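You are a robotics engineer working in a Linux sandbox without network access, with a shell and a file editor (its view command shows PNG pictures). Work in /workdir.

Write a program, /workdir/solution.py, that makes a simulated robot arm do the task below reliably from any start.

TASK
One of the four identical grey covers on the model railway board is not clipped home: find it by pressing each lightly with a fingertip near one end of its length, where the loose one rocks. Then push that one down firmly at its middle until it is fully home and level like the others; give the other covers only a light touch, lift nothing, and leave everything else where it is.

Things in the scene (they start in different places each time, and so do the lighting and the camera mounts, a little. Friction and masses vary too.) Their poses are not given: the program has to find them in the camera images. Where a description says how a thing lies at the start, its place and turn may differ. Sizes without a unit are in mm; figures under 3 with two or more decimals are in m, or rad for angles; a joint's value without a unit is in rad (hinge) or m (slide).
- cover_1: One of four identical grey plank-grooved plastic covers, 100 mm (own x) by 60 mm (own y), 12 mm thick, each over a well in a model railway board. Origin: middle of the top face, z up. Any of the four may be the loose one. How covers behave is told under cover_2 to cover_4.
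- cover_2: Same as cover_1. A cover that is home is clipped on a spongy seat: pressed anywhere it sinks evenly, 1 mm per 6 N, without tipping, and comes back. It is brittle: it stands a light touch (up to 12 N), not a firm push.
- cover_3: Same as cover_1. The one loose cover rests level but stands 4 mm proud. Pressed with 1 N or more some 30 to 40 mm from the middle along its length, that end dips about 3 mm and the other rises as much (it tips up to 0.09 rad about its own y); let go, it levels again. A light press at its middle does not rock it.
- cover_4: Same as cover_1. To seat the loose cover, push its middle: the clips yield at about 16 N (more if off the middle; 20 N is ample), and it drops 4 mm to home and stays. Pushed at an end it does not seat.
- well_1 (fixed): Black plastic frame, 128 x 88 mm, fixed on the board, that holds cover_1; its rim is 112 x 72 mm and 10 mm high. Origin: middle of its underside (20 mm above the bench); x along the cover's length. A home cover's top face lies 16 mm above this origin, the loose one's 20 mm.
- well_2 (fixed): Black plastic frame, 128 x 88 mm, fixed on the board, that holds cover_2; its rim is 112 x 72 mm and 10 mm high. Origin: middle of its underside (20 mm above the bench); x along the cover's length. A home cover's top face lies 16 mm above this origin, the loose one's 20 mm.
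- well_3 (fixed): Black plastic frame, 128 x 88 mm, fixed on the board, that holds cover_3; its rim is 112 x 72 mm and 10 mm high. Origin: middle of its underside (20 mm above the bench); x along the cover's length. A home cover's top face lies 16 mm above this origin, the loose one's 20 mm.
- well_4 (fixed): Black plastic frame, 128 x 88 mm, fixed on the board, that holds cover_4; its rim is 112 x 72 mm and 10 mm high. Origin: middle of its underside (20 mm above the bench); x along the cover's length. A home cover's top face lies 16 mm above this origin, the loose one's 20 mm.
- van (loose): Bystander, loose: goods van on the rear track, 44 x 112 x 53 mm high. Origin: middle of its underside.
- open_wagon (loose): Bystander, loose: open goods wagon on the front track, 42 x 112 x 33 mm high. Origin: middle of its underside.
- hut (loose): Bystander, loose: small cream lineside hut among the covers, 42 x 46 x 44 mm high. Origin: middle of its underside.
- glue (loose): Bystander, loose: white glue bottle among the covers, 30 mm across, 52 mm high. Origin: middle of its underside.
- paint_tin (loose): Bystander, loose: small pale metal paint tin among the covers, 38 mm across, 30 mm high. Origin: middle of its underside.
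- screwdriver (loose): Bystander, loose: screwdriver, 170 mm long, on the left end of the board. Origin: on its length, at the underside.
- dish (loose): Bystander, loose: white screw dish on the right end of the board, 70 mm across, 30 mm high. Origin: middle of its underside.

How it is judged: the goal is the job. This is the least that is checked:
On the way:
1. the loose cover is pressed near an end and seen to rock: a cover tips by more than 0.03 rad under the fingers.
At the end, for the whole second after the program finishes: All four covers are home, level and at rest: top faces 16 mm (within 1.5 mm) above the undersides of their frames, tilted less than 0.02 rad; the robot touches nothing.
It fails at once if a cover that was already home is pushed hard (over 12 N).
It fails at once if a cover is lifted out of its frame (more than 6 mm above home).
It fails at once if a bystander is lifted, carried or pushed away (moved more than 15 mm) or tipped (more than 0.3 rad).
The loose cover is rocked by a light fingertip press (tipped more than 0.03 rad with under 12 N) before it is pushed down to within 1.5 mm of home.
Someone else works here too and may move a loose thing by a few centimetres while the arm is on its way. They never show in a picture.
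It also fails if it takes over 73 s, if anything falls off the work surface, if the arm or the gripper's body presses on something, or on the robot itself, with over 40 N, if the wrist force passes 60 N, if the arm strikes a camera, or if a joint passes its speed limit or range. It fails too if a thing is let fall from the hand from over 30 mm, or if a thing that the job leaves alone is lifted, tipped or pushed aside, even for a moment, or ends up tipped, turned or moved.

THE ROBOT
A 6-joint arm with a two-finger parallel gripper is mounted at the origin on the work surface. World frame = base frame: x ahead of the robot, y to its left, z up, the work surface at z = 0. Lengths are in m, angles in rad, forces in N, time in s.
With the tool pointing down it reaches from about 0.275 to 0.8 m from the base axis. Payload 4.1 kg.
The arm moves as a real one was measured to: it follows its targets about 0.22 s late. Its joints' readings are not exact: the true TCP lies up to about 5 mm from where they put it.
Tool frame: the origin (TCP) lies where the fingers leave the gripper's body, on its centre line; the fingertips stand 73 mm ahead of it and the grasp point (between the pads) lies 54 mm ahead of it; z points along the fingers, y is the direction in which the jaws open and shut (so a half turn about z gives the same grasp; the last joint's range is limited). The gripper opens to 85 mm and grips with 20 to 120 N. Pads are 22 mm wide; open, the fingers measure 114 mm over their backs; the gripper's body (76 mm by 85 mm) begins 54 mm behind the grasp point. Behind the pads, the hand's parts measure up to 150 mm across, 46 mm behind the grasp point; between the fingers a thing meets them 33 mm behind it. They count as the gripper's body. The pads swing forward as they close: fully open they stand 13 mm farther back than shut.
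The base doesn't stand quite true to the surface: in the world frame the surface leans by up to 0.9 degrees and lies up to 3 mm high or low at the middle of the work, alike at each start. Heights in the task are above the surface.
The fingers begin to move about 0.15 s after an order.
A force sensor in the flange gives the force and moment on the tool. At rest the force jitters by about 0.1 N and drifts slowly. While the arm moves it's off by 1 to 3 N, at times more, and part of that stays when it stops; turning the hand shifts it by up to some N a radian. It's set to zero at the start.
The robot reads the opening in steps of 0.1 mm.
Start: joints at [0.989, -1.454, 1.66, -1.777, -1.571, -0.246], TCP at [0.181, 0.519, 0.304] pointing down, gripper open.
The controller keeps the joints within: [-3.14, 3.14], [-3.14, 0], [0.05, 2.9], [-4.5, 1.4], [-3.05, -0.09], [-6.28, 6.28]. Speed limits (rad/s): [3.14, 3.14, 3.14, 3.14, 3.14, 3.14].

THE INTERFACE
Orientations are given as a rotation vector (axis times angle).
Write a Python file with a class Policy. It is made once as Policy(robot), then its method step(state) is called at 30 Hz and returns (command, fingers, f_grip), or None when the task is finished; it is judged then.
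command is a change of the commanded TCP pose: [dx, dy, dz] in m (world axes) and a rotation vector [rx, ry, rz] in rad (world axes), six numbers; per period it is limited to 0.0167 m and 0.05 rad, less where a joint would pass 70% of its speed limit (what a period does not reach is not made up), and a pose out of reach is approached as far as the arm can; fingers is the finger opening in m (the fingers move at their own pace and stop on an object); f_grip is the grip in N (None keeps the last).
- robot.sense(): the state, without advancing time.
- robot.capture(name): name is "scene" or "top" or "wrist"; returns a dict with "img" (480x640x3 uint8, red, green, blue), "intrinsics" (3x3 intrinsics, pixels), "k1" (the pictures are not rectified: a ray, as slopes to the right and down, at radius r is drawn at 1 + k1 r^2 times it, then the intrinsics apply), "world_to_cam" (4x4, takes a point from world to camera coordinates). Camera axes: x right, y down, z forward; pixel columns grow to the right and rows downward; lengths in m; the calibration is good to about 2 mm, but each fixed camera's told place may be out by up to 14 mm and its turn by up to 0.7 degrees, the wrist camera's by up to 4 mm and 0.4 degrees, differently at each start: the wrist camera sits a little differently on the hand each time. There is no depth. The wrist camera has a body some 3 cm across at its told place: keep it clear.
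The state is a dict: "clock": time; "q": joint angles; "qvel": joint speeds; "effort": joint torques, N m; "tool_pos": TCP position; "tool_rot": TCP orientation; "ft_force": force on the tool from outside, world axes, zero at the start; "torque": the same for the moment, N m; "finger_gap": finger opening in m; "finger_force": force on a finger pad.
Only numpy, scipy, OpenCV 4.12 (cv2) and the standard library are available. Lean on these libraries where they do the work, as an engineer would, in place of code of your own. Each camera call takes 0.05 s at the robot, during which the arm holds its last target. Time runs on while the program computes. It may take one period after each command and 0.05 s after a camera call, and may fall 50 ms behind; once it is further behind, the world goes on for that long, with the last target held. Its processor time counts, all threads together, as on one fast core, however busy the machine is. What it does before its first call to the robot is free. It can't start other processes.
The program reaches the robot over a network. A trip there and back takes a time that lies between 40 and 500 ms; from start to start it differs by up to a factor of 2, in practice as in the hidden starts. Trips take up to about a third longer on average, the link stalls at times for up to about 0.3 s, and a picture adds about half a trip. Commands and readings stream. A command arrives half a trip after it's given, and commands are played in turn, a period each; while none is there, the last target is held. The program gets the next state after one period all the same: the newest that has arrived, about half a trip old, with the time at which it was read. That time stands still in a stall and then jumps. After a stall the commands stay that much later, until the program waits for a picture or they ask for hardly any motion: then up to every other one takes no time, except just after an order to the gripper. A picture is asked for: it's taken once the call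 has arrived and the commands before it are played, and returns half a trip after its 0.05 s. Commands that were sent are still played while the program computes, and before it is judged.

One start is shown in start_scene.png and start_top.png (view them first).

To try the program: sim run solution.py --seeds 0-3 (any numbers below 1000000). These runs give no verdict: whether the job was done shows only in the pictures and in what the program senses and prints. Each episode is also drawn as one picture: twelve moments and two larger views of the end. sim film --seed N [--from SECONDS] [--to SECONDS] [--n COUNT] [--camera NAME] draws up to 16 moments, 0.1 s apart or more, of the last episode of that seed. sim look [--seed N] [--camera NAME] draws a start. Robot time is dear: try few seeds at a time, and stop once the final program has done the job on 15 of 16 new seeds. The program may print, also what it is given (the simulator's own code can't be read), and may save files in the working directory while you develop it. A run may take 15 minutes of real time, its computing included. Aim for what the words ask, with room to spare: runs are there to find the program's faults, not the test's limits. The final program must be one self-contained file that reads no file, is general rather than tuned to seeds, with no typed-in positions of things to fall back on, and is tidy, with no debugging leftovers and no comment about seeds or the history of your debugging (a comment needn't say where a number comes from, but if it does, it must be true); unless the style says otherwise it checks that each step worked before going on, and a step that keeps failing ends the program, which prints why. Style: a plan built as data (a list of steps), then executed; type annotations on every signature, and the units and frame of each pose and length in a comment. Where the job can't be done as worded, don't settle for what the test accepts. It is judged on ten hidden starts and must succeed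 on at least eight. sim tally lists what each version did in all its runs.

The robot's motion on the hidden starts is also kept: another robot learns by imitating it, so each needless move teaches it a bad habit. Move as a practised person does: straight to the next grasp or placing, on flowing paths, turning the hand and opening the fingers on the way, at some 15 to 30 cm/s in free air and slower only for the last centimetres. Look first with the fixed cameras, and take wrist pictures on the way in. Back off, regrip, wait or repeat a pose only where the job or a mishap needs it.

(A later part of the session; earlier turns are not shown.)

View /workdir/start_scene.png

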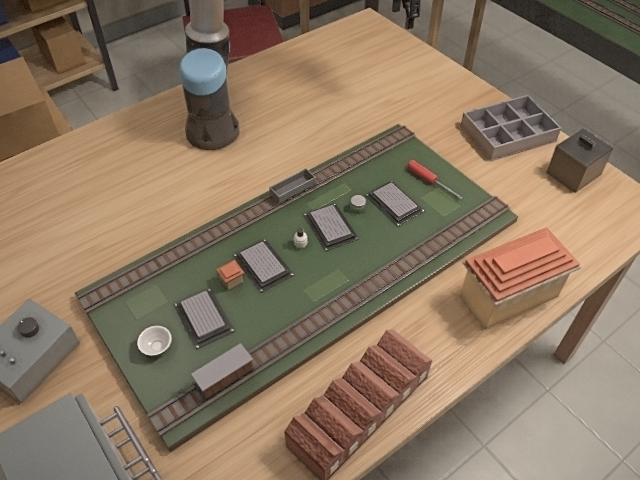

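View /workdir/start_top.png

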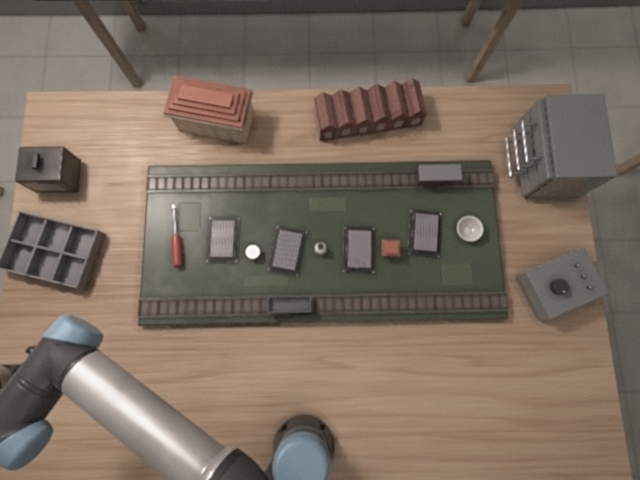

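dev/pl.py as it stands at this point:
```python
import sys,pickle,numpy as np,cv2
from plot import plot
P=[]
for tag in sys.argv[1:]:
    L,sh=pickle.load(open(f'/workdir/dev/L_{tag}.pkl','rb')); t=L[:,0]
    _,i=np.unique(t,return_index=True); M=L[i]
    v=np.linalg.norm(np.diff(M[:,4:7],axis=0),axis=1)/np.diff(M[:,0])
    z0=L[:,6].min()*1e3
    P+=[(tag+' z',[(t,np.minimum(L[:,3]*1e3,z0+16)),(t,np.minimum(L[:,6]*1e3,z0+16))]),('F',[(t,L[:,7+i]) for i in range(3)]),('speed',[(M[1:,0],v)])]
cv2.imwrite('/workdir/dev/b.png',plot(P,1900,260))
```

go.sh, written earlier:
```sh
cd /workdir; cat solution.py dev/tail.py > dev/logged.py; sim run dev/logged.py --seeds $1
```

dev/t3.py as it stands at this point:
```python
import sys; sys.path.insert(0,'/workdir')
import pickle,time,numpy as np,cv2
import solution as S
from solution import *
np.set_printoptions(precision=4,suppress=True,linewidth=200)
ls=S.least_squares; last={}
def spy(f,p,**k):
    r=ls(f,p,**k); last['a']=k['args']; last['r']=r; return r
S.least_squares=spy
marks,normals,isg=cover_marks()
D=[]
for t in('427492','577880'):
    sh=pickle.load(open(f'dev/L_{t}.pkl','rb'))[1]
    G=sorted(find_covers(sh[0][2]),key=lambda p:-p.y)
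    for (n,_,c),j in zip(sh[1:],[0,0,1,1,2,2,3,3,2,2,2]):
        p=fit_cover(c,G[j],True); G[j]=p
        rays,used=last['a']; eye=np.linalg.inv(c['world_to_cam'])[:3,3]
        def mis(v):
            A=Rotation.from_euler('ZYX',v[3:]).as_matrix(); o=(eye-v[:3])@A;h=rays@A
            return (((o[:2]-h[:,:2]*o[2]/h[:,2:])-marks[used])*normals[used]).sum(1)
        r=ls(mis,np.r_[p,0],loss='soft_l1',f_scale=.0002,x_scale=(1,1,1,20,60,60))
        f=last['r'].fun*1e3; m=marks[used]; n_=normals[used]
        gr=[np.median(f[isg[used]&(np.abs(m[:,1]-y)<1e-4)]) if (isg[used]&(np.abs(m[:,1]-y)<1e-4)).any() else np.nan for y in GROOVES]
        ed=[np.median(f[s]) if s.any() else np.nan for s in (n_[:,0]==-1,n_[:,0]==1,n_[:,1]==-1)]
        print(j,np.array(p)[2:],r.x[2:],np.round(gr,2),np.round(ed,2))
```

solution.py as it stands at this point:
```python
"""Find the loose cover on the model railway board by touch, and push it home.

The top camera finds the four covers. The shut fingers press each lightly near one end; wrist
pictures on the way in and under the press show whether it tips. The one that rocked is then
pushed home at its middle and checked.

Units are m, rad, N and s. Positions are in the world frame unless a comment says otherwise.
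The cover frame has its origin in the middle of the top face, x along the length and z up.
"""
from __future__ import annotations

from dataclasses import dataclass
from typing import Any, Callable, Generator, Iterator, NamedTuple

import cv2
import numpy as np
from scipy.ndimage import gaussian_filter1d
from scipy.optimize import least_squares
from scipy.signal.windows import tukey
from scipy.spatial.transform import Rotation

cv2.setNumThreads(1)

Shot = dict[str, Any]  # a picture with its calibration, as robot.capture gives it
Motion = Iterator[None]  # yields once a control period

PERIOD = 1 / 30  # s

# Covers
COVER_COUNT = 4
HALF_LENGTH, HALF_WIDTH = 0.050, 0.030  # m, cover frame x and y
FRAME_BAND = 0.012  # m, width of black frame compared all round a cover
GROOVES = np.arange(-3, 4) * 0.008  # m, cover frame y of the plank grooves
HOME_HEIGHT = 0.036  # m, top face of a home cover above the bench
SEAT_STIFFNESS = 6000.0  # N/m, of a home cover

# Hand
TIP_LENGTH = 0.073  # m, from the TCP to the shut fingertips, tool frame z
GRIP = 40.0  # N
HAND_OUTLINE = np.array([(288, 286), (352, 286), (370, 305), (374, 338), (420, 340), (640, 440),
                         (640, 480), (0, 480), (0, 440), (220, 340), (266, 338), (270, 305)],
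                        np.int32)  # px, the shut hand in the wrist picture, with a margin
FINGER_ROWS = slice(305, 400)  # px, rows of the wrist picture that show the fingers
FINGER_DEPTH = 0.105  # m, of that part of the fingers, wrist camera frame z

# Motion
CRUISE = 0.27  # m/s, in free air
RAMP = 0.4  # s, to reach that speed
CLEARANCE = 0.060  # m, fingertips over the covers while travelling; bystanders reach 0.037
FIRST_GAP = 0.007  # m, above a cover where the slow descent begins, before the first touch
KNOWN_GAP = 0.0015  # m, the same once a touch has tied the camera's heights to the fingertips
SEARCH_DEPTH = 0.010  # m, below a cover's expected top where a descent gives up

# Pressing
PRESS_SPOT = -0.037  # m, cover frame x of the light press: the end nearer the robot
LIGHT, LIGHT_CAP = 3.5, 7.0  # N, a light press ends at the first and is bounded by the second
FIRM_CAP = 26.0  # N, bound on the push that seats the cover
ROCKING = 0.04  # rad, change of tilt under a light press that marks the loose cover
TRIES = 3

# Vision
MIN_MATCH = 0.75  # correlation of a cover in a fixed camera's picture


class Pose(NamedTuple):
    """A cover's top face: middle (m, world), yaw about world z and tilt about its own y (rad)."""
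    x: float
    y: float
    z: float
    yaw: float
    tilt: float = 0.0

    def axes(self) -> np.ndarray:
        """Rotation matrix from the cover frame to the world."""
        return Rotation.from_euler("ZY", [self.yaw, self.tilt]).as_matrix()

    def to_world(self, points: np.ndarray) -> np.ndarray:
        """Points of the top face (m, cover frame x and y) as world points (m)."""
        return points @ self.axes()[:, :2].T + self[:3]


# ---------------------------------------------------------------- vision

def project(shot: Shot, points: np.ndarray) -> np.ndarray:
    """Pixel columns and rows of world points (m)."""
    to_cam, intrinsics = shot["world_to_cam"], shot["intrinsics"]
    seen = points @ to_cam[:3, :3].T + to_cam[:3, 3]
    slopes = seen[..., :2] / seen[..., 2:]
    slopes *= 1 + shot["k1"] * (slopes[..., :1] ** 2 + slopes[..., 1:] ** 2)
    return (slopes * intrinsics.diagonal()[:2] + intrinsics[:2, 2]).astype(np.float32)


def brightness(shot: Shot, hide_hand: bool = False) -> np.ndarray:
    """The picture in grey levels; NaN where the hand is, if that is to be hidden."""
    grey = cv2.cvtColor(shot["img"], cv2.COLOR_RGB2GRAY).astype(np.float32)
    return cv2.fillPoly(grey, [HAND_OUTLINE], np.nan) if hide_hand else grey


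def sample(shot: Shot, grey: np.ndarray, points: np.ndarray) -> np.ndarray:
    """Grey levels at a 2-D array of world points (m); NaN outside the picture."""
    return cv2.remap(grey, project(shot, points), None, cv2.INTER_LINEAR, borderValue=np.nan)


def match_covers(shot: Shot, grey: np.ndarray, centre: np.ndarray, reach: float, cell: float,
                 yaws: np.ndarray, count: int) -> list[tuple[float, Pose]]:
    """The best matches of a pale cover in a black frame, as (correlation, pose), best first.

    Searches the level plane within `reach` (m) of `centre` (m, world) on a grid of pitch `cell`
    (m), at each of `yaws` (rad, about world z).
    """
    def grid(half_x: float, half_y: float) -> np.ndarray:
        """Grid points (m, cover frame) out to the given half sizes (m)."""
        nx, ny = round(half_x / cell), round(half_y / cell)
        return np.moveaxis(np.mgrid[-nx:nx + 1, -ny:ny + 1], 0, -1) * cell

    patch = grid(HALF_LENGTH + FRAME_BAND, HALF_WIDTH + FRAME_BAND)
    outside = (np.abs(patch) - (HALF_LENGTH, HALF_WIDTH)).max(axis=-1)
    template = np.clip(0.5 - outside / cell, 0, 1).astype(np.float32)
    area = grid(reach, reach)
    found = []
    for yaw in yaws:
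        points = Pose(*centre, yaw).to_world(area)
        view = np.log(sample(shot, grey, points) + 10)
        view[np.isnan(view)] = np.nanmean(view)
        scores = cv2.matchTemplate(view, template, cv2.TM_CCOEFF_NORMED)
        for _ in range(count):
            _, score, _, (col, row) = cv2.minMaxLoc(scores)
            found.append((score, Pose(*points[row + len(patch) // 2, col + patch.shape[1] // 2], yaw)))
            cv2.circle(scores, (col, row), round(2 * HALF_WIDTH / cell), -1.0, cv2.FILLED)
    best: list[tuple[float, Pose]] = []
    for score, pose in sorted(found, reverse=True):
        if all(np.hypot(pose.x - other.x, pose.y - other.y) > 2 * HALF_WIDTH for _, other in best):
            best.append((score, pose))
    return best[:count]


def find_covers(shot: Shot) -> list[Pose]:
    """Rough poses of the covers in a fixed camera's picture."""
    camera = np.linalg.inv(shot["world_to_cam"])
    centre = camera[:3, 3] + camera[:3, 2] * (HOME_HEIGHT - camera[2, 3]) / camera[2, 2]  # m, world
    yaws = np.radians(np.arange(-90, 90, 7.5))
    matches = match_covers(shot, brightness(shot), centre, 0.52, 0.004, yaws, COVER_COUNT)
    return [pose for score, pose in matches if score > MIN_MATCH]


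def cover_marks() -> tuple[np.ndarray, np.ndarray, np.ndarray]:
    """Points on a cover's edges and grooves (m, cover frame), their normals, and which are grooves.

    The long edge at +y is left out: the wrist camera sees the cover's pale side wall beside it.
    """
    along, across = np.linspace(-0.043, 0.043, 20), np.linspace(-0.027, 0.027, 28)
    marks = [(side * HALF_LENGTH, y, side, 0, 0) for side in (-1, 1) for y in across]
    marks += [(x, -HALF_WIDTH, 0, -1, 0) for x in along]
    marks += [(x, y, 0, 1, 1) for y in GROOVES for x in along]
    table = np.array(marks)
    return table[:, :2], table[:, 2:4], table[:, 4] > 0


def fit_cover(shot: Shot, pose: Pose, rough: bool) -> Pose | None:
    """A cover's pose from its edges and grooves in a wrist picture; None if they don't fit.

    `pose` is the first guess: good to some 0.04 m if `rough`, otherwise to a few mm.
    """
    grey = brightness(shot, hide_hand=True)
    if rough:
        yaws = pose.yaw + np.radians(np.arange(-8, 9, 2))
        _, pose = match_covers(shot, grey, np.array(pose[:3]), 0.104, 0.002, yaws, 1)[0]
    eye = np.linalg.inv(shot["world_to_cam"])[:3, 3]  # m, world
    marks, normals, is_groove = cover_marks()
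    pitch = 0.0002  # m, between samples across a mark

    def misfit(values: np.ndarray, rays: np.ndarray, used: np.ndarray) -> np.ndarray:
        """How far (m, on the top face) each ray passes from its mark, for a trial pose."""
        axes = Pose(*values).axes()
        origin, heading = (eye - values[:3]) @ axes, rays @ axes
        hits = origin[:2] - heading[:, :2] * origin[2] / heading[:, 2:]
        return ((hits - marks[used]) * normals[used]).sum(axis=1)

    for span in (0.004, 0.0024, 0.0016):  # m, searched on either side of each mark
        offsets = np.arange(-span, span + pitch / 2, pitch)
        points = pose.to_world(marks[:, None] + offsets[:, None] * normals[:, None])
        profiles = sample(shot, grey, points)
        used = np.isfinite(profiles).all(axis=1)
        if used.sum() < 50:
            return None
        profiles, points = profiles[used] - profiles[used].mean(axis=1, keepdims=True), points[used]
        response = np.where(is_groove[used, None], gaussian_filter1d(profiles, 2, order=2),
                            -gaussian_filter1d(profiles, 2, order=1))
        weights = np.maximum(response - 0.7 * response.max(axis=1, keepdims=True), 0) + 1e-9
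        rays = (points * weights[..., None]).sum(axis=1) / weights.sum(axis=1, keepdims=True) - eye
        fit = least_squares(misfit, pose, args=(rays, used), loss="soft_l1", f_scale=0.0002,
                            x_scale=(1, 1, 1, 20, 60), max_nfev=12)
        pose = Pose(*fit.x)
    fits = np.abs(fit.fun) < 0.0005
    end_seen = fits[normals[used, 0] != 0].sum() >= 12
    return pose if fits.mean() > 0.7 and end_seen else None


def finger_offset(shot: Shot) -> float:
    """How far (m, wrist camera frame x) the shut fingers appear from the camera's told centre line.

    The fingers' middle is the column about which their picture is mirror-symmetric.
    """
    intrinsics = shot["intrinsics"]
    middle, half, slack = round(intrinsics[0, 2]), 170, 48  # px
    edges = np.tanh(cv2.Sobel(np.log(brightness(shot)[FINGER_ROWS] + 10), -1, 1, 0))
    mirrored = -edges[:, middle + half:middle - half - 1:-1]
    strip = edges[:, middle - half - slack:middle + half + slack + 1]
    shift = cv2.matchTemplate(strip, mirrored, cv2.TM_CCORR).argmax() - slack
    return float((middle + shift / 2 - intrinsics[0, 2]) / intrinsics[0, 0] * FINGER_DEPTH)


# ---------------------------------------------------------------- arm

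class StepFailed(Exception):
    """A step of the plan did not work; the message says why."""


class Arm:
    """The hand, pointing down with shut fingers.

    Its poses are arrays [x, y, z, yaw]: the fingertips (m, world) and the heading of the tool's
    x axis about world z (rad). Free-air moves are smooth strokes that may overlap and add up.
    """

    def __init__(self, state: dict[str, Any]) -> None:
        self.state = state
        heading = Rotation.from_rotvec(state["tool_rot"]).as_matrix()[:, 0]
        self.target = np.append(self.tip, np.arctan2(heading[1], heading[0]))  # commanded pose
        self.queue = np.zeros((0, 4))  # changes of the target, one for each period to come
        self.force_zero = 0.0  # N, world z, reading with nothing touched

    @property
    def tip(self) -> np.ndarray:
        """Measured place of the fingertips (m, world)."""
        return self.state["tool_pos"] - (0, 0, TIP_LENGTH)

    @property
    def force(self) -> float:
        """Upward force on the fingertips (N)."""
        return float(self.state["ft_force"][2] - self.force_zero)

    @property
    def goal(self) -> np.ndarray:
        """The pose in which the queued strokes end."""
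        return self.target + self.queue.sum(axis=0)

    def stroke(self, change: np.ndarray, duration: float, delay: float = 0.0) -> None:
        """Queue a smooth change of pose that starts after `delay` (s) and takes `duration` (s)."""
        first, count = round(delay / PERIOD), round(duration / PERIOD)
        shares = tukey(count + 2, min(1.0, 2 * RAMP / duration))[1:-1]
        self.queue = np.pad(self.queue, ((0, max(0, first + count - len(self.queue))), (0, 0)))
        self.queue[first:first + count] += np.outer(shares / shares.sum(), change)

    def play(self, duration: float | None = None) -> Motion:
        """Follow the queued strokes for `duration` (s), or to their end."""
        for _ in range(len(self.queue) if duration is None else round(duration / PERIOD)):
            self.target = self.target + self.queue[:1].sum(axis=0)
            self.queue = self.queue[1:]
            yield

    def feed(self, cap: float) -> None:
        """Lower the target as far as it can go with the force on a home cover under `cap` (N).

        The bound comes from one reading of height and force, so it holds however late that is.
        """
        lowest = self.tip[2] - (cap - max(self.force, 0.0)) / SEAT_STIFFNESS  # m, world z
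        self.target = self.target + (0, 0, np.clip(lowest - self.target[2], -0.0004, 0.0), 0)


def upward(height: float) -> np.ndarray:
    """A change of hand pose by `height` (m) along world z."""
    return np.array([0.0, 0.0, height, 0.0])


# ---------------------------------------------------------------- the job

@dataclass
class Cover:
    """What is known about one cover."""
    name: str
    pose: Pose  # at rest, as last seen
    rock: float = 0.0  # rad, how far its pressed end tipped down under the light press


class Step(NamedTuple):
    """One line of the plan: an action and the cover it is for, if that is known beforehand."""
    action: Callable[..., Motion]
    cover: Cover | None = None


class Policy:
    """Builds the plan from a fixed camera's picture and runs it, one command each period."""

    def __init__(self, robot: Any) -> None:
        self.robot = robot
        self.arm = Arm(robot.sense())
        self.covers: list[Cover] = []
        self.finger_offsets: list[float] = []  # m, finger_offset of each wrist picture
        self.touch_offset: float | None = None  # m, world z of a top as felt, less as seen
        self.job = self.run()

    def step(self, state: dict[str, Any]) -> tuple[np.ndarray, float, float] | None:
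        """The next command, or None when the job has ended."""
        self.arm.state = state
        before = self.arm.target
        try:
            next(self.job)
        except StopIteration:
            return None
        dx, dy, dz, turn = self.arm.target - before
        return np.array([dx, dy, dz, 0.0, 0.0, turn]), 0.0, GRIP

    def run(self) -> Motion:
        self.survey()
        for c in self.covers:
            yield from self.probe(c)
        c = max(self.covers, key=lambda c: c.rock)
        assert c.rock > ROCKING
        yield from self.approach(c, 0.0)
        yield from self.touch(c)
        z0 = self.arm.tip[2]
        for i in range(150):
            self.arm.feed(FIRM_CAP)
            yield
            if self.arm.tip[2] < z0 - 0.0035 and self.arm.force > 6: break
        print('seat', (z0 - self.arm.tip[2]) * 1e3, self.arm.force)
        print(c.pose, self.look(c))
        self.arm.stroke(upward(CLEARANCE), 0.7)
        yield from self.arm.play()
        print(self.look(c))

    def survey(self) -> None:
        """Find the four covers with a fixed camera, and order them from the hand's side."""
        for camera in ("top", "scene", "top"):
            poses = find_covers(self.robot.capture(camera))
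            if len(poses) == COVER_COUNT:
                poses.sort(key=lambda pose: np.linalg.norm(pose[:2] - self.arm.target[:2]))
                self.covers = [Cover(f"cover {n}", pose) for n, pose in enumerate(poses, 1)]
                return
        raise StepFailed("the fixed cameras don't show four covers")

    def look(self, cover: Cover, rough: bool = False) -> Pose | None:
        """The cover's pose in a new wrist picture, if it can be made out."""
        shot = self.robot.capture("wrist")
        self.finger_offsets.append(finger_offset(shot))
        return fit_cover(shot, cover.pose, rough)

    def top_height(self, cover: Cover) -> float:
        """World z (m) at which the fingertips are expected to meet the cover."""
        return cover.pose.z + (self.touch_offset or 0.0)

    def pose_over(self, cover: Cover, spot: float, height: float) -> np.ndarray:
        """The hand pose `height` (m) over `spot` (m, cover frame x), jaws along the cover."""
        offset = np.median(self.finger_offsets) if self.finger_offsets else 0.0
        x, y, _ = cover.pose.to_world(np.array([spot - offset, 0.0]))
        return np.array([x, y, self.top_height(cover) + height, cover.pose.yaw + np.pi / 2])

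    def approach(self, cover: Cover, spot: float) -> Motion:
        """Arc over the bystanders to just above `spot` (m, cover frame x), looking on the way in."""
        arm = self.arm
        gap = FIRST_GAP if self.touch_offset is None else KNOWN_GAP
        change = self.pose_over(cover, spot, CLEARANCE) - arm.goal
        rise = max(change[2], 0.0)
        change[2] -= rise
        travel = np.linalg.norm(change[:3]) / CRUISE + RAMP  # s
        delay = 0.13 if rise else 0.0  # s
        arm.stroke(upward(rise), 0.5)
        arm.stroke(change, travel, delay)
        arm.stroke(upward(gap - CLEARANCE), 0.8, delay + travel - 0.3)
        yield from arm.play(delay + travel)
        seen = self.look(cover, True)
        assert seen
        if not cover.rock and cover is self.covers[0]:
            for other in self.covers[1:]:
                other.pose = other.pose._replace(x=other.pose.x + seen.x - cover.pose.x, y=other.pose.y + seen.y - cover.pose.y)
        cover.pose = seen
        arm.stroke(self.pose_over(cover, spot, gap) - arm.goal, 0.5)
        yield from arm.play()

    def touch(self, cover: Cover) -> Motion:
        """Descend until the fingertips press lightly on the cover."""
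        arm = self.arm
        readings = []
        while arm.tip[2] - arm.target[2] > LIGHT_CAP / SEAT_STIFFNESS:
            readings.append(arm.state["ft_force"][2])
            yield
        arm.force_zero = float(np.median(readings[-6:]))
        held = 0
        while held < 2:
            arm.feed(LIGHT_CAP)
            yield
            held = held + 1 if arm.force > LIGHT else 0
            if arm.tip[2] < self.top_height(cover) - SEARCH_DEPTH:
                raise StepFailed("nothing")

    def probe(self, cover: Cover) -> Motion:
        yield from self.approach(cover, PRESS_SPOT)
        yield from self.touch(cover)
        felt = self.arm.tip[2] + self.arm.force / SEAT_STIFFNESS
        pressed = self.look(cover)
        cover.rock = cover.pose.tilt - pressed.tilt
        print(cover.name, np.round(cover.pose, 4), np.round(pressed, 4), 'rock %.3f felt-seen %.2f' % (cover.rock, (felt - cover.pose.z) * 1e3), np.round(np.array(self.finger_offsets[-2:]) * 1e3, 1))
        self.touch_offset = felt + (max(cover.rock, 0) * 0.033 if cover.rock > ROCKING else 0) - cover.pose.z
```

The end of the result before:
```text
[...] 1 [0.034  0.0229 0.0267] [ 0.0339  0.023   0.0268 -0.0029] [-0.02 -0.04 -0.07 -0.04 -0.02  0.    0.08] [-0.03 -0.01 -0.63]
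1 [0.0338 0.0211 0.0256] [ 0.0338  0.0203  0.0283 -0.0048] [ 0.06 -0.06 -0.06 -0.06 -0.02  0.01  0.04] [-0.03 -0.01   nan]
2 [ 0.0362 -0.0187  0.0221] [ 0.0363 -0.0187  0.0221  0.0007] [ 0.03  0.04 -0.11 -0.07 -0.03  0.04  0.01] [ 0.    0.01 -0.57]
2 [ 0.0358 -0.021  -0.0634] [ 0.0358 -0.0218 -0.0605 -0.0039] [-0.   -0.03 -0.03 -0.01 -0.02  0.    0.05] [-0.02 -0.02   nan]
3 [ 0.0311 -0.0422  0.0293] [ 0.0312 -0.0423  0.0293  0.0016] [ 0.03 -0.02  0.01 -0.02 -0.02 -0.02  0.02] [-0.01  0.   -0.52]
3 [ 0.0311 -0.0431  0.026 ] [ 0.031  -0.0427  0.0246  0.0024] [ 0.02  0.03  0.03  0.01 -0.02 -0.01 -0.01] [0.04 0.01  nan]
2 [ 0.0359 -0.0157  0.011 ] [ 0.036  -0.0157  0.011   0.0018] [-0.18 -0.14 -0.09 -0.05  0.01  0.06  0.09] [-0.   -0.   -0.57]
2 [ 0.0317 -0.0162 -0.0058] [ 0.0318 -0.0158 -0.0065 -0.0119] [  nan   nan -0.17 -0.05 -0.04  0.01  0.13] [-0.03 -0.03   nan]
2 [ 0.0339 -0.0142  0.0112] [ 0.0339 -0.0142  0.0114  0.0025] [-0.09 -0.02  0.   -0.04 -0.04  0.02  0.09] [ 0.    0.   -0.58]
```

```bash
cd /workdir; python3 - <<'E'
s=open('solution.py').read()
s=s.replace('''HOME_HEIGHT =''','''EDGE_DROP = 0.0011  # m, the rounded edges show this far below the top face
HOME_HEIGHT =''',1)
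s=s.replace('''    pitch = 0.0002  # m, between samples across a mark
''','''    drops = np.where(is_groove, 0.0, EDGE_DROP)[:, None]  # m, below the top face
    pitch = 0.0002  # m, between samples across a mark
''')
s=s.replace("heading[:, :2] * origin[2] / heading[:, 2:]","heading[:, :2] * (origin[2] + drops[used]) / heading[:, 2:]")
s=s.replace('''normals[:, None])
        profiles''','''normals[:, None])
        points[..., 2] -= drops
        profiles''')
open('solution.py','w').write(s)
E
sed -i 's/h\[:,:2\]\*o\[2\]/h[:,:2]*(o[2]+np.where(isg,0,EDGE_DROP)[used,None])/' dev/t3.py; python3 dev/t3.py
```

```text
0 [ 0.0339 -0.2403  0.0198] [ 0.0339 -0.2405  0.0201  0.0008] [ 0.01  0.01 -0.02  0.    0.   -0.01  0.01] [ 0.01  0.   -0.  ]
0 [ 0.0336 -0.2407  0.0183] [ 0.0336 -0.2406  0.0176  0.0018] [ 0.1   0.04  0.01 -0.01 -0.03 -0.01 -0.01] [0.   0.01 0.12]
1 [0.0321 0.1248 0.0156] [0.0323 0.1241 0.0163 0.0074] [ 0.01 -0.01 -0.03 -0.01 -0.02 -0.05 -0.  ] [ 0.05  0.02 -0.17]
1 [0.0322 0.1218 0.0205] [0.0321 0.1223 0.0186 0.0048] [ 0.09  0.08  0.03 -0.04 -0.04 -0.02 -0.01] [ 0.05  0.01 -0.21]
2 [ 0.0357 -0.1556  0.0242] [ 0.0357 -0.1558  0.0243  0.0019] [-0.04 -0.01  0.    0.   -0.01 -0.03 -0.02] [ 0.03  0.01 -0.13]
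2 [ 0.0353 -0.1588 -0.0607] [ 0.0353 -0.1583 -0.0625  0.0028] [ 0.03  0.03  0.01 -0.01 -0.02 -0.01 -0.01] [0.02 0.01  nan]
3 [ 0.0292 -0.0298  0.0143] [ 0.0295 -0.0311  0.017   0.0075] [ 0.01 -0.05  0.1  -0.06 -0.02 -0.02 -0.02] [ 0.07  0.04 -0.14]
3 [ 0.0295 -0.033   0.0239] [ 0.0295 -0.0321  0.0206  0.0087] [ 0.22  0.12  0.05  0.01 -0.06 -0.02 -0.05] [ 0.1   0.02 -0.19]
2 [ 0.0356 -0.1544  0.0182] [ 0.0356 -0.1544  0.0182  0.0045] [-0.14  0.04  0.02  0.04 -0.06 -0.03 -0.01] [ 0.01  0.02 -0.27]
2 [ 0.0315 -0.155  -0.0013] [ 0.0315 -0.155  -0.0013 -0.0026] [  nan   nan -0.08 -0.   -0.01 -0.02  0.08] [-0.   -0.02   nan]
2 [ 0.0337 -0.1539  0.0172] [ 0.0338 -0.1538  0.0171  0.0044] [-0.06 -0.01  0.02 -0.07  0.    0.01  0.01] [ 0.01  0.   -0.29]
0 [ 0.0362 -0.1094  0.0145] [ 0.0365 -0.1099  0.0156  0.0053] [ 0.1   0.    0.03 -0.   -0.01 -0.02 -0.01] [ 0.09  0.01 -0.02]
0 [ 0.0356 -0.1113  0.015 ] [ 0.0355 -0.1107  0.0129  0.0037] [ 0.01  0.1   0.06 -0.02 -0.03 -0.03 -0.  ] [ 0.01 -0.     nan]
1 [0.0344 0.0262 0.019 ] [0.0345 0.0261 0.0184 0.0034] [ 0.02  0.01 -0.01 -0.   -0.02 -0.03  0.01] [ 0.03  0.02 -0.12]
1 [0.0344 0.0242 0.0204] [0.0343 0.0251 0.0173 0.0049] [ 0.22  0.06  0.02 -0.03 -0.02 -0.03 -0.01] [ 0.01  0.01 -0.09]
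2 [ 0.0368 -0.0152  0.0143] [ 0.0369 -0.0153  0.0132  0.0068] [ 0.11  0.11 -0.04 -0.06 -0.03  0.01 -0.04] [ 0.05  0.02 -0.07]
2 [ 0.0366 -0.0184 -0.0665] [ 0.0364 -0.0168 -0.0719  0.0077] [ 0.17  0.11  0.05 -0.01 -0.01 -0.03 -0.03] [0.07 0.01  nan]
3 [ 0.0316 -0.039   0.0212] [ 0.0318 -0.0392  0.0206  0.0065] [ 0.11  0.05  0.02 -0.01 -0.02 -0.04 -0.02] [ 0.02  0.01 -0.04]
3 [ 0.0316 -0.0391  0.0187] [ 0.0315 -0.0373  0.0118  0.0121] [ 0.16  0.12  0.09  0.01 -0.03 -0.05 -0.07] [ 0.14  0.03 -0.08]
2 [ 0.0369 -0.0159  0.0121] [ 0.037  -0.0161  0.0131  0.0113] [-0.05 -0.05 -0.04 -0.04 -0.02  0.01 -0.01] [ 0.03  0.03 -0.28]
2 [ 0.0328 -0.0168 -0.0041] [ 0.0328 -0.0168 -0.0042 -0.0012] [  nan   nan -0.03  0.   -0.02 -0.01  0.03] [ 0.   -0.01   nan]
2 [ 0.0348 -0.0145  0.0126] [ 0.0349 -0.0146  0.013   0.0082] [ 0.06  0.07  0.05  0.   -0.04 -0.02 -0.01] [ 0.04  0.03 -0.19]
```

```bash
cd /workdir; python3 - <<'E'
s=open('solution.py').read()
s=s[:s.index('# ---------------------------------------------------------------- the job')]
s=s.replace("from dataclasses import dataclass\nfrom typing import Any, Callable, Generator, Iterator, NamedTuple","from collections import Counter, deque\nfrom dataclasses import dataclass\nfrom functools import partial\nfrom typing import Any, Callable, Iterator, NamedTuple")
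s=s.replace("from __future__ import annotations\n\n","")
s=s.replace("KNOWN_GAP = 0.0015","KNOWN_GAP = 0.002")
s=s.replace("SEARCH_DEPTH = 0.010  # m, below a cover's expected top where a descent gives up\n","FEED_STEP = 0.0004  # m, most that a slow descent advances in a period\nPATIENCE = 8.0  # s, longest wait for a contact or a push to complete\n")
s=s.replace('''FIRM_CAP = 26.0  # N, bound on the push that seats the cover
''','''FIRM, FIRM_CAP = 20.0, 25.0  # N, the same for the push that seats the cover
SEARCH_DEPTH = 0.012  # m, below a cover's expected top where a press gives up
''')
s=s.replace('''TRIES = 3
''','''SEATED_DROP = 0.003  # m, least drop that counts as home; the loose cover stands 0.004 proud
LEVEL = 0.018  # rad, most that the seated cover's tilt may differ from the others'
TRIES = 3  # of each step
''')
s=s.replace('''    edges = np.tanh(cv2.Sobel(np.log(brightness(shot)[FINGER_ROWS] + 10), -1, 1, 0))
''','''    edges = np.tanh(cv2.Sobel(np.log(brightness(shot) + 10), -1, 1, 0))
    edges = (edges * np.isnan(brightness(shot, hide_hand=True)))[FINGER_ROWS]
''')
s=s.replace('''    return pose if fits.mean() > 0.7 and end_seen else None''','''    plausible = abs(pose.z - HOME_HEIGHT) < 0.025 and abs(pose.tilt) < 0.15
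    return pose if fits.mean() > 0.7 and end_seen and plausible else None''')
a=s.index("    def feed(self"); b=s.index("def upward")
s=s[:a]+'''    def press(self, force: float, cap: float, below: float, floor: float) -> Motion:
        """Descend slowly until the fingertips press with `force` (N) lower than `below` (m, world z).

        The target never leads the newest reading by more than would load a home cover to `cap`
        (N), so that bound holds however late the reading is. Gives up at `floor` (m, world z).
        """
        readings = [self.state["ft_force"][2]]
        while self.tip[2] - self.target[2] > LIGHT_CAP / SEAT_STIFFNESS:
            if len(readings) * PERIOD > PATIENCE:
                raise StepFailed("the hand was held up above the cover")
            yield
            readings.append(self.state["ft_force"][2])
        self.force_zero = float(np.median(readings[-6:]))
        held = 0
        for _ in range(round(PATIENCE / PERIOD)):
            lowest = self.tip[2] - (cap - max(self.force, 0.0)) / SEAT_STIFFNESS  # m, world z
            self.target = self.target + upward(np.clip(lowest - self.target[2], -FEED_STEP, 0.0))
            yield
            held = held + 1 if self.force > force and self.tip[2] < below else 0
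            if held == 2:
                return
            if self.tip[2] < floor:
                break
        raise StepFailed(f"the press ended at {self.force:.1f} N without meeting the expected stop")

    def lift(self, height: float) -> Motion:
        """Drop what is queued and go straight up to `height` (m, world z)."""
        self.queue = self.queue[:0]
        self.stroke(upward(max(height - self.target[2], 0.0)), 0.6)
        yield from self.play()


'''+s[b:]
s+='''# ---------------------------------------------------------------- the job

@dataclass
class Cover:
    """What is known about one cover."""
    name: str
    pose: Pose  # at rest and before any seating
    seen: bool = False  # whether the pose comes from the wrist camera
    rock: float = 0.0  # rad, how far its pressed end tipped down under the light press


class Step(NamedTuple):
    """One line of the plan. An action that does not move the arm returns None."""
    name: str
    action: Callable[[], Motion | None]
    redo: tuple["Step", ...] = ()  # done first when this step has to be tried again


class Policy:
    """Runs the plan, one command each period."""

    def __init__(self, robot: Any) -> None:
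        self.robot = robot
        self.arm = Arm(robot.sense())
        self.covers: list[Cover] = []
        self.loose: Cover | None = None
        self.pushed = False  # whether the loose cover has had its firm push
        self.finger_offsets: list[float] = []  # m, finger_offset of each wrist picture
        self.touch_offset: float | None = None  # m, world z of a top face as felt, less as seen
        self.job = self.execute(self.plan())

    def step(self, state: dict[str, Any]) -> tuple[np.ndarray, float, float] | None:
        """The next command, with the fingers shut, or None when the job has ended."""
        self.arm.state = state
        before = self.arm.target
        try:
            next(self.job)
        except StopIteration:
            return None
        dx, dy, dz, turn = self.arm.target - before  # m and rad, world axes
        return np.array([dx, dy, dz, 0.0, 0.0, turn]), 0.0, GRIP

    def plan(self) -> list[Step]:
        """The job as a list of steps."""
        presses = [Step(f"press cover {index + 1} near its end", partial(self.probe, index))
                   for index in range(COVER_COUNT)]
        return [
            Step("find the covers", self.survey),
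            *presses,
            Step("pick the cover that rocked", self.pick, redo=tuple(presses)),
            Step("push it home", self.seat),
            Step("check that it is home and level", self.inspect,
                 redo=(Step("push it again if it stands proud", self.reseat),)),
        ]

    def execute(self, plan: list[Step]) -> Motion:
        """Do the steps in turn. After a failure back off and try again; give up if it persists."""
        todo, failures = deque(plan), Counter()
        while todo:
            step = todo[0]
            try:
                yield from step.action() or ()
                todo.popleft()
            except StepFailed as why:
                failures[step.name] += 1
                print(f"Could not {step.name}: {why}.")
                yield from self.arm.lift(HOME_HEIGHT + CLEARANCE)
                if failures[step.name] == TRIES:
                    print(f"Giving up after {TRIES} tries.")
                    return
                todo.extendleft(reversed(step.redo))
        print("Done.")

    # Steps

    def survey(self) -> None:
        """Find the covers with a fixed camera, and number them from the hand's side."""
        for camera in ("top", "scene"):
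            poses = find_covers(self.robot.capture(camera))
            if len(poses) == COVER_COUNT:
                poses.sort(key=lambda pose: np.linalg.norm(pose[:2] - self.arm.target[:2]))
                self.covers = [Cover(f"cover {n}", pose) for n, pose in enumerate(poses, 1)]
                return
        raise StepFailed("neither fixed camera shows all four")

    def probe(self, index: int) -> Motion:
        """Press a cover lightly near its end and see how far it tips."""
        cover = self.covers[index]
        yield from self.approach(cover, PRESS_SPOT)
        top = self.top_height(cover, PRESS_SPOT)
        yield from self.arm.press(LIGHT, LIGHT_CAP, top + FIRST_GAP, top - SEARCH_DEPTH)
        pressed = self.look(cover)
        self.touch_offset = self.arm.tip[2] - pressed.to_world(np.array([PRESS_SPOT, 0.0]))[2]
        cover.rock = cover.pose.tilt - pressed.tilt
        print(f"{cover.name} tips {cover.rock:+.3f} rad under {self.arm.force:.1f} N.")

    def pick(self) -> None:
        """Take as loose the one cover that rocked."""
        rocked = [cover for cover in self.covers if cover.rock > ROCKING]
        if len(rocked) != 1:
            raise StepFailed(f"{len(rocked)} of them rocked")
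        self.loose = rocked[0]

    def seat(self) -> Motion:
        """Push the loose cover's middle until it has dropped and stops giving, then lift off."""
        yield from self.approach(self.loose, 0.0)
        top = self.top_height(self.loose, 0.0)
        home = top - SEATED_DROP - FIRM / SEAT_STIFFNESS  # m, world z; the seat gives under the push
        self.pushed = True
        yield from self.arm.press(FIRM, FIRM_CAP, home, top - SEARCH_DEPTH)
        yield from self.arm.lift(top + CLEARANCE)

    def inspect(self) -> None:
        """Check in a wrist picture that the pushed cover stays down, as level as the others."""
        drop, tilt = self.measure_seating()
        verdict = f"{self.loose.name} is down {drop * 1000:.1f} mm and {tilt:+.3f} rad off level"
        if drop < SEATED_DROP or abs(tilt) > LEVEL:
            raise StepFailed(verdict)
        print(f"{verdict}.")

    def reseat(self) -> Motion:
        """Push once more, unless the cover is already down and so no longer stands a firm push."""
        if self.measure_seating()[0] < SEATED_DROP:
            yield from self.seat()

    # Parts of steps

    def look(self, cover: Cover, rough: bool = False) -> Pose:
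        """The cover's pose in a new wrist picture; `rough` if it may lie cm from its known pose."""
        shot = self.robot.capture("wrist")
        self.finger_offsets.append(finger_offset(shot))
        pose = fit_cover(shot, cover.pose, rough)
        if pose is None:
            raise StepFailed(f"the wrist camera can't make out {cover.name}")
        return pose

    def measure_seating(self) -> tuple[float, float]:
        """How far the loose cover has dropped (m), and its tilt less the other covers' (rad)."""
        pose = self.look(self.loose)
        level = np.median([cover.pose.tilt for cover in self.covers if cover is not self.loose])
        return self.loose.pose.z - pose.z, pose.tilt - level

    def top_height(self, cover: Cover, spot: float) -> float:
        """World z (m) at which the fingertips should meet the cover at `spot` (m, cover frame x)."""
        return cover.pose.to_world(np.array([spot, 0.0]))[2] + (self.touch_offset or 0.0)

    def pose_over(self, cover: Cover, spot: float, height: float) -> np.ndarray:
        """The hand pose `height` (m) over `spot` (m, cover frame x), jaws along the cover's length."""
        offset = np.median(self.finger_offsets) if self.finger_offsets else 0.0  # m, cover frame x
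        x, y, _ = cover.pose.to_world(np.array([spot - offset, 0.0]))
        return np.array([x, y, self.top_height(cover, spot) + height, cover.pose.yaw + np.pi / 2])

    def locate(self, cover: Cover) -> None:
        """Place a cover by the wrist camera, and shift those it has not yet seen by as much."""
        pose = self.look(cover, rough=not cover.seen)
        dx, dy, dz = np.subtract(pose[:3], cover.pose[:3])  # m, world
        cover.pose, cover.seen = pose, True
        for other in self.covers:
            if not other.seen:
                x, y, z, yaw, _ = other.pose
                other.pose = Pose(x + dx, y + dy, z + dz, yaw)

    def approach(self, cover: Cover, spot: float) -> Motion:
        """Arc over the bystanders to just above `spot` (m, cover frame x), looking on the way in."""
        arm = self.arm
        gap = FIRST_GAP if self.touch_offset is None else KNOWN_GAP  # m
        change = self.pose_over(cover, spot, CLEARANCE) - arm.goal
        rise = upward(max(change[2], 0.0))
        travel = np.linalg.norm((change - rise)[:3]) / CRUISE + RAMP  # s
        delay = 0.13 if rise.any() else 0.0  # s, to leave the cover before moving sideways
        arm.stroke(rise, 0.5)
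        arm.stroke(change - rise, travel, delay)
        arm.stroke(upward(gap - CLEARANCE), 0.8, delay + travel - 0.3)
        yield from arm.play(delay + travel)
        if not self.pushed:
            self.locate(cover)
        arm.stroke(self.pose_over(cover, spot, gap) - arm.goal, 0.5)
        yield from arm.play()
'''
open('solution.py','w').write(s)
E
python3 - <<'E'
import sys; sys.path.insert(0,'/workdir')
import pickle,numpy as np
from solution import *
for t in('427492','577880'):
    print([round(finger_offset(c)*1e3,1) for n,_,c in pickle.load(open(f'/workdir/dev/L_{t}.pkl','rb'))[1][1:]])
E
bash dev/go.sh 2-4 | tee dev/out.txt; python3 dev/pl.py $(awk '/^    log/{print $2}' dev/out.txt | head -2)
```

View /workdir/dev/b.png

```text
[0.9, 1.1, 1.3, 1.2, 1.2, 1.3, 1.2, 1.2, 0.9, 0.9, 0.9]
[-2.6, -2.3, -2.3, 1.2, -2.7, -2.3, -2.5, -2.6, -2.6, 1.1, -2.7]
seed 2: ran (50.19 s, 0.08 s of it while the program computed)
  peaks (forces smoothed over 0.04 s; joint_speed as a share of its limit): {'wrist_N': 23.94, 'joint_speed': 0.23}
  printed:
    cover 1 tips +0.084 rad under 3.9 N.
    cover 2 tips -0.004 rad under 4.1 N.
    cover 3 tips +0.006 rad under 3.7 N.
    cover 4 tips -0.007 rad under 3.6 N.
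    Could not push it home: the press ended at 20.3 N without meeting the expected stop.
    Could not push it home: the press ended at 21.2 N without meeting the expected stop.
    Could not push it home: the press ended at 20.5 N without meeting the expected stop.
    Giving up after 3 tries.
    log 353821
seed 3: ran (49.25 s)
  peaks (forces smoothed over 0.04 s; joint_speed as a share of its limit): {'wrist_N': 24.95, 'joint_speed': 0.26}
  printed:
    cover 1 tips +0.077 rad under 4.0 N.
    cover 2 tips -0.008 rad under 4.0 N.
    cover 3 tips -0.002 rad under 4.0 N.
    cover 4 tips -0.003 rad under 4.0 N.
    Could not push it home: the press ended at 21.4 N without meeting the expected stop.
    Could not push it home: the press ended at 21.3 N without meeting the expected stop.
    Could not push it home: the press ended at 21.8 N without meeting the expected stop.
    Giving up after 3 tries.
    log 873650
seed 4: ran (48.2 s)
  peaks (forces smoothed over 0.04 s; joint_speed as a share of its limit): {'wrist_N': 33.49, 'joint_speed': 0.21}
  printed:
    cover 1 tips -0.001 rad under 3.7 N.
    cover 2 tips +0.089 rad under 4.1 N.
    cover 3 tips -0.002 rad under 4.2 N.
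    cover 4 tips -0.003 rad under 3.8 N.
    Could not push it home: the press ended at 28.8 N without meeting the expected stop.
    Could not push it home: the press ended at 28.9 N without meeting the expected stop.
    Could not push it home: the press ended at 29.9 N without meeting the expected stop.
    Giving up after 3 tries.
    log 535332
seed 2 drawn, picture: /workdir/pics/film_18_2.png
seed 3 drawn, picture: /workdir/pics/film_18_3.png
seed 4 drawn, picture: /workdir/pics/film_18_4.png
3 run
```

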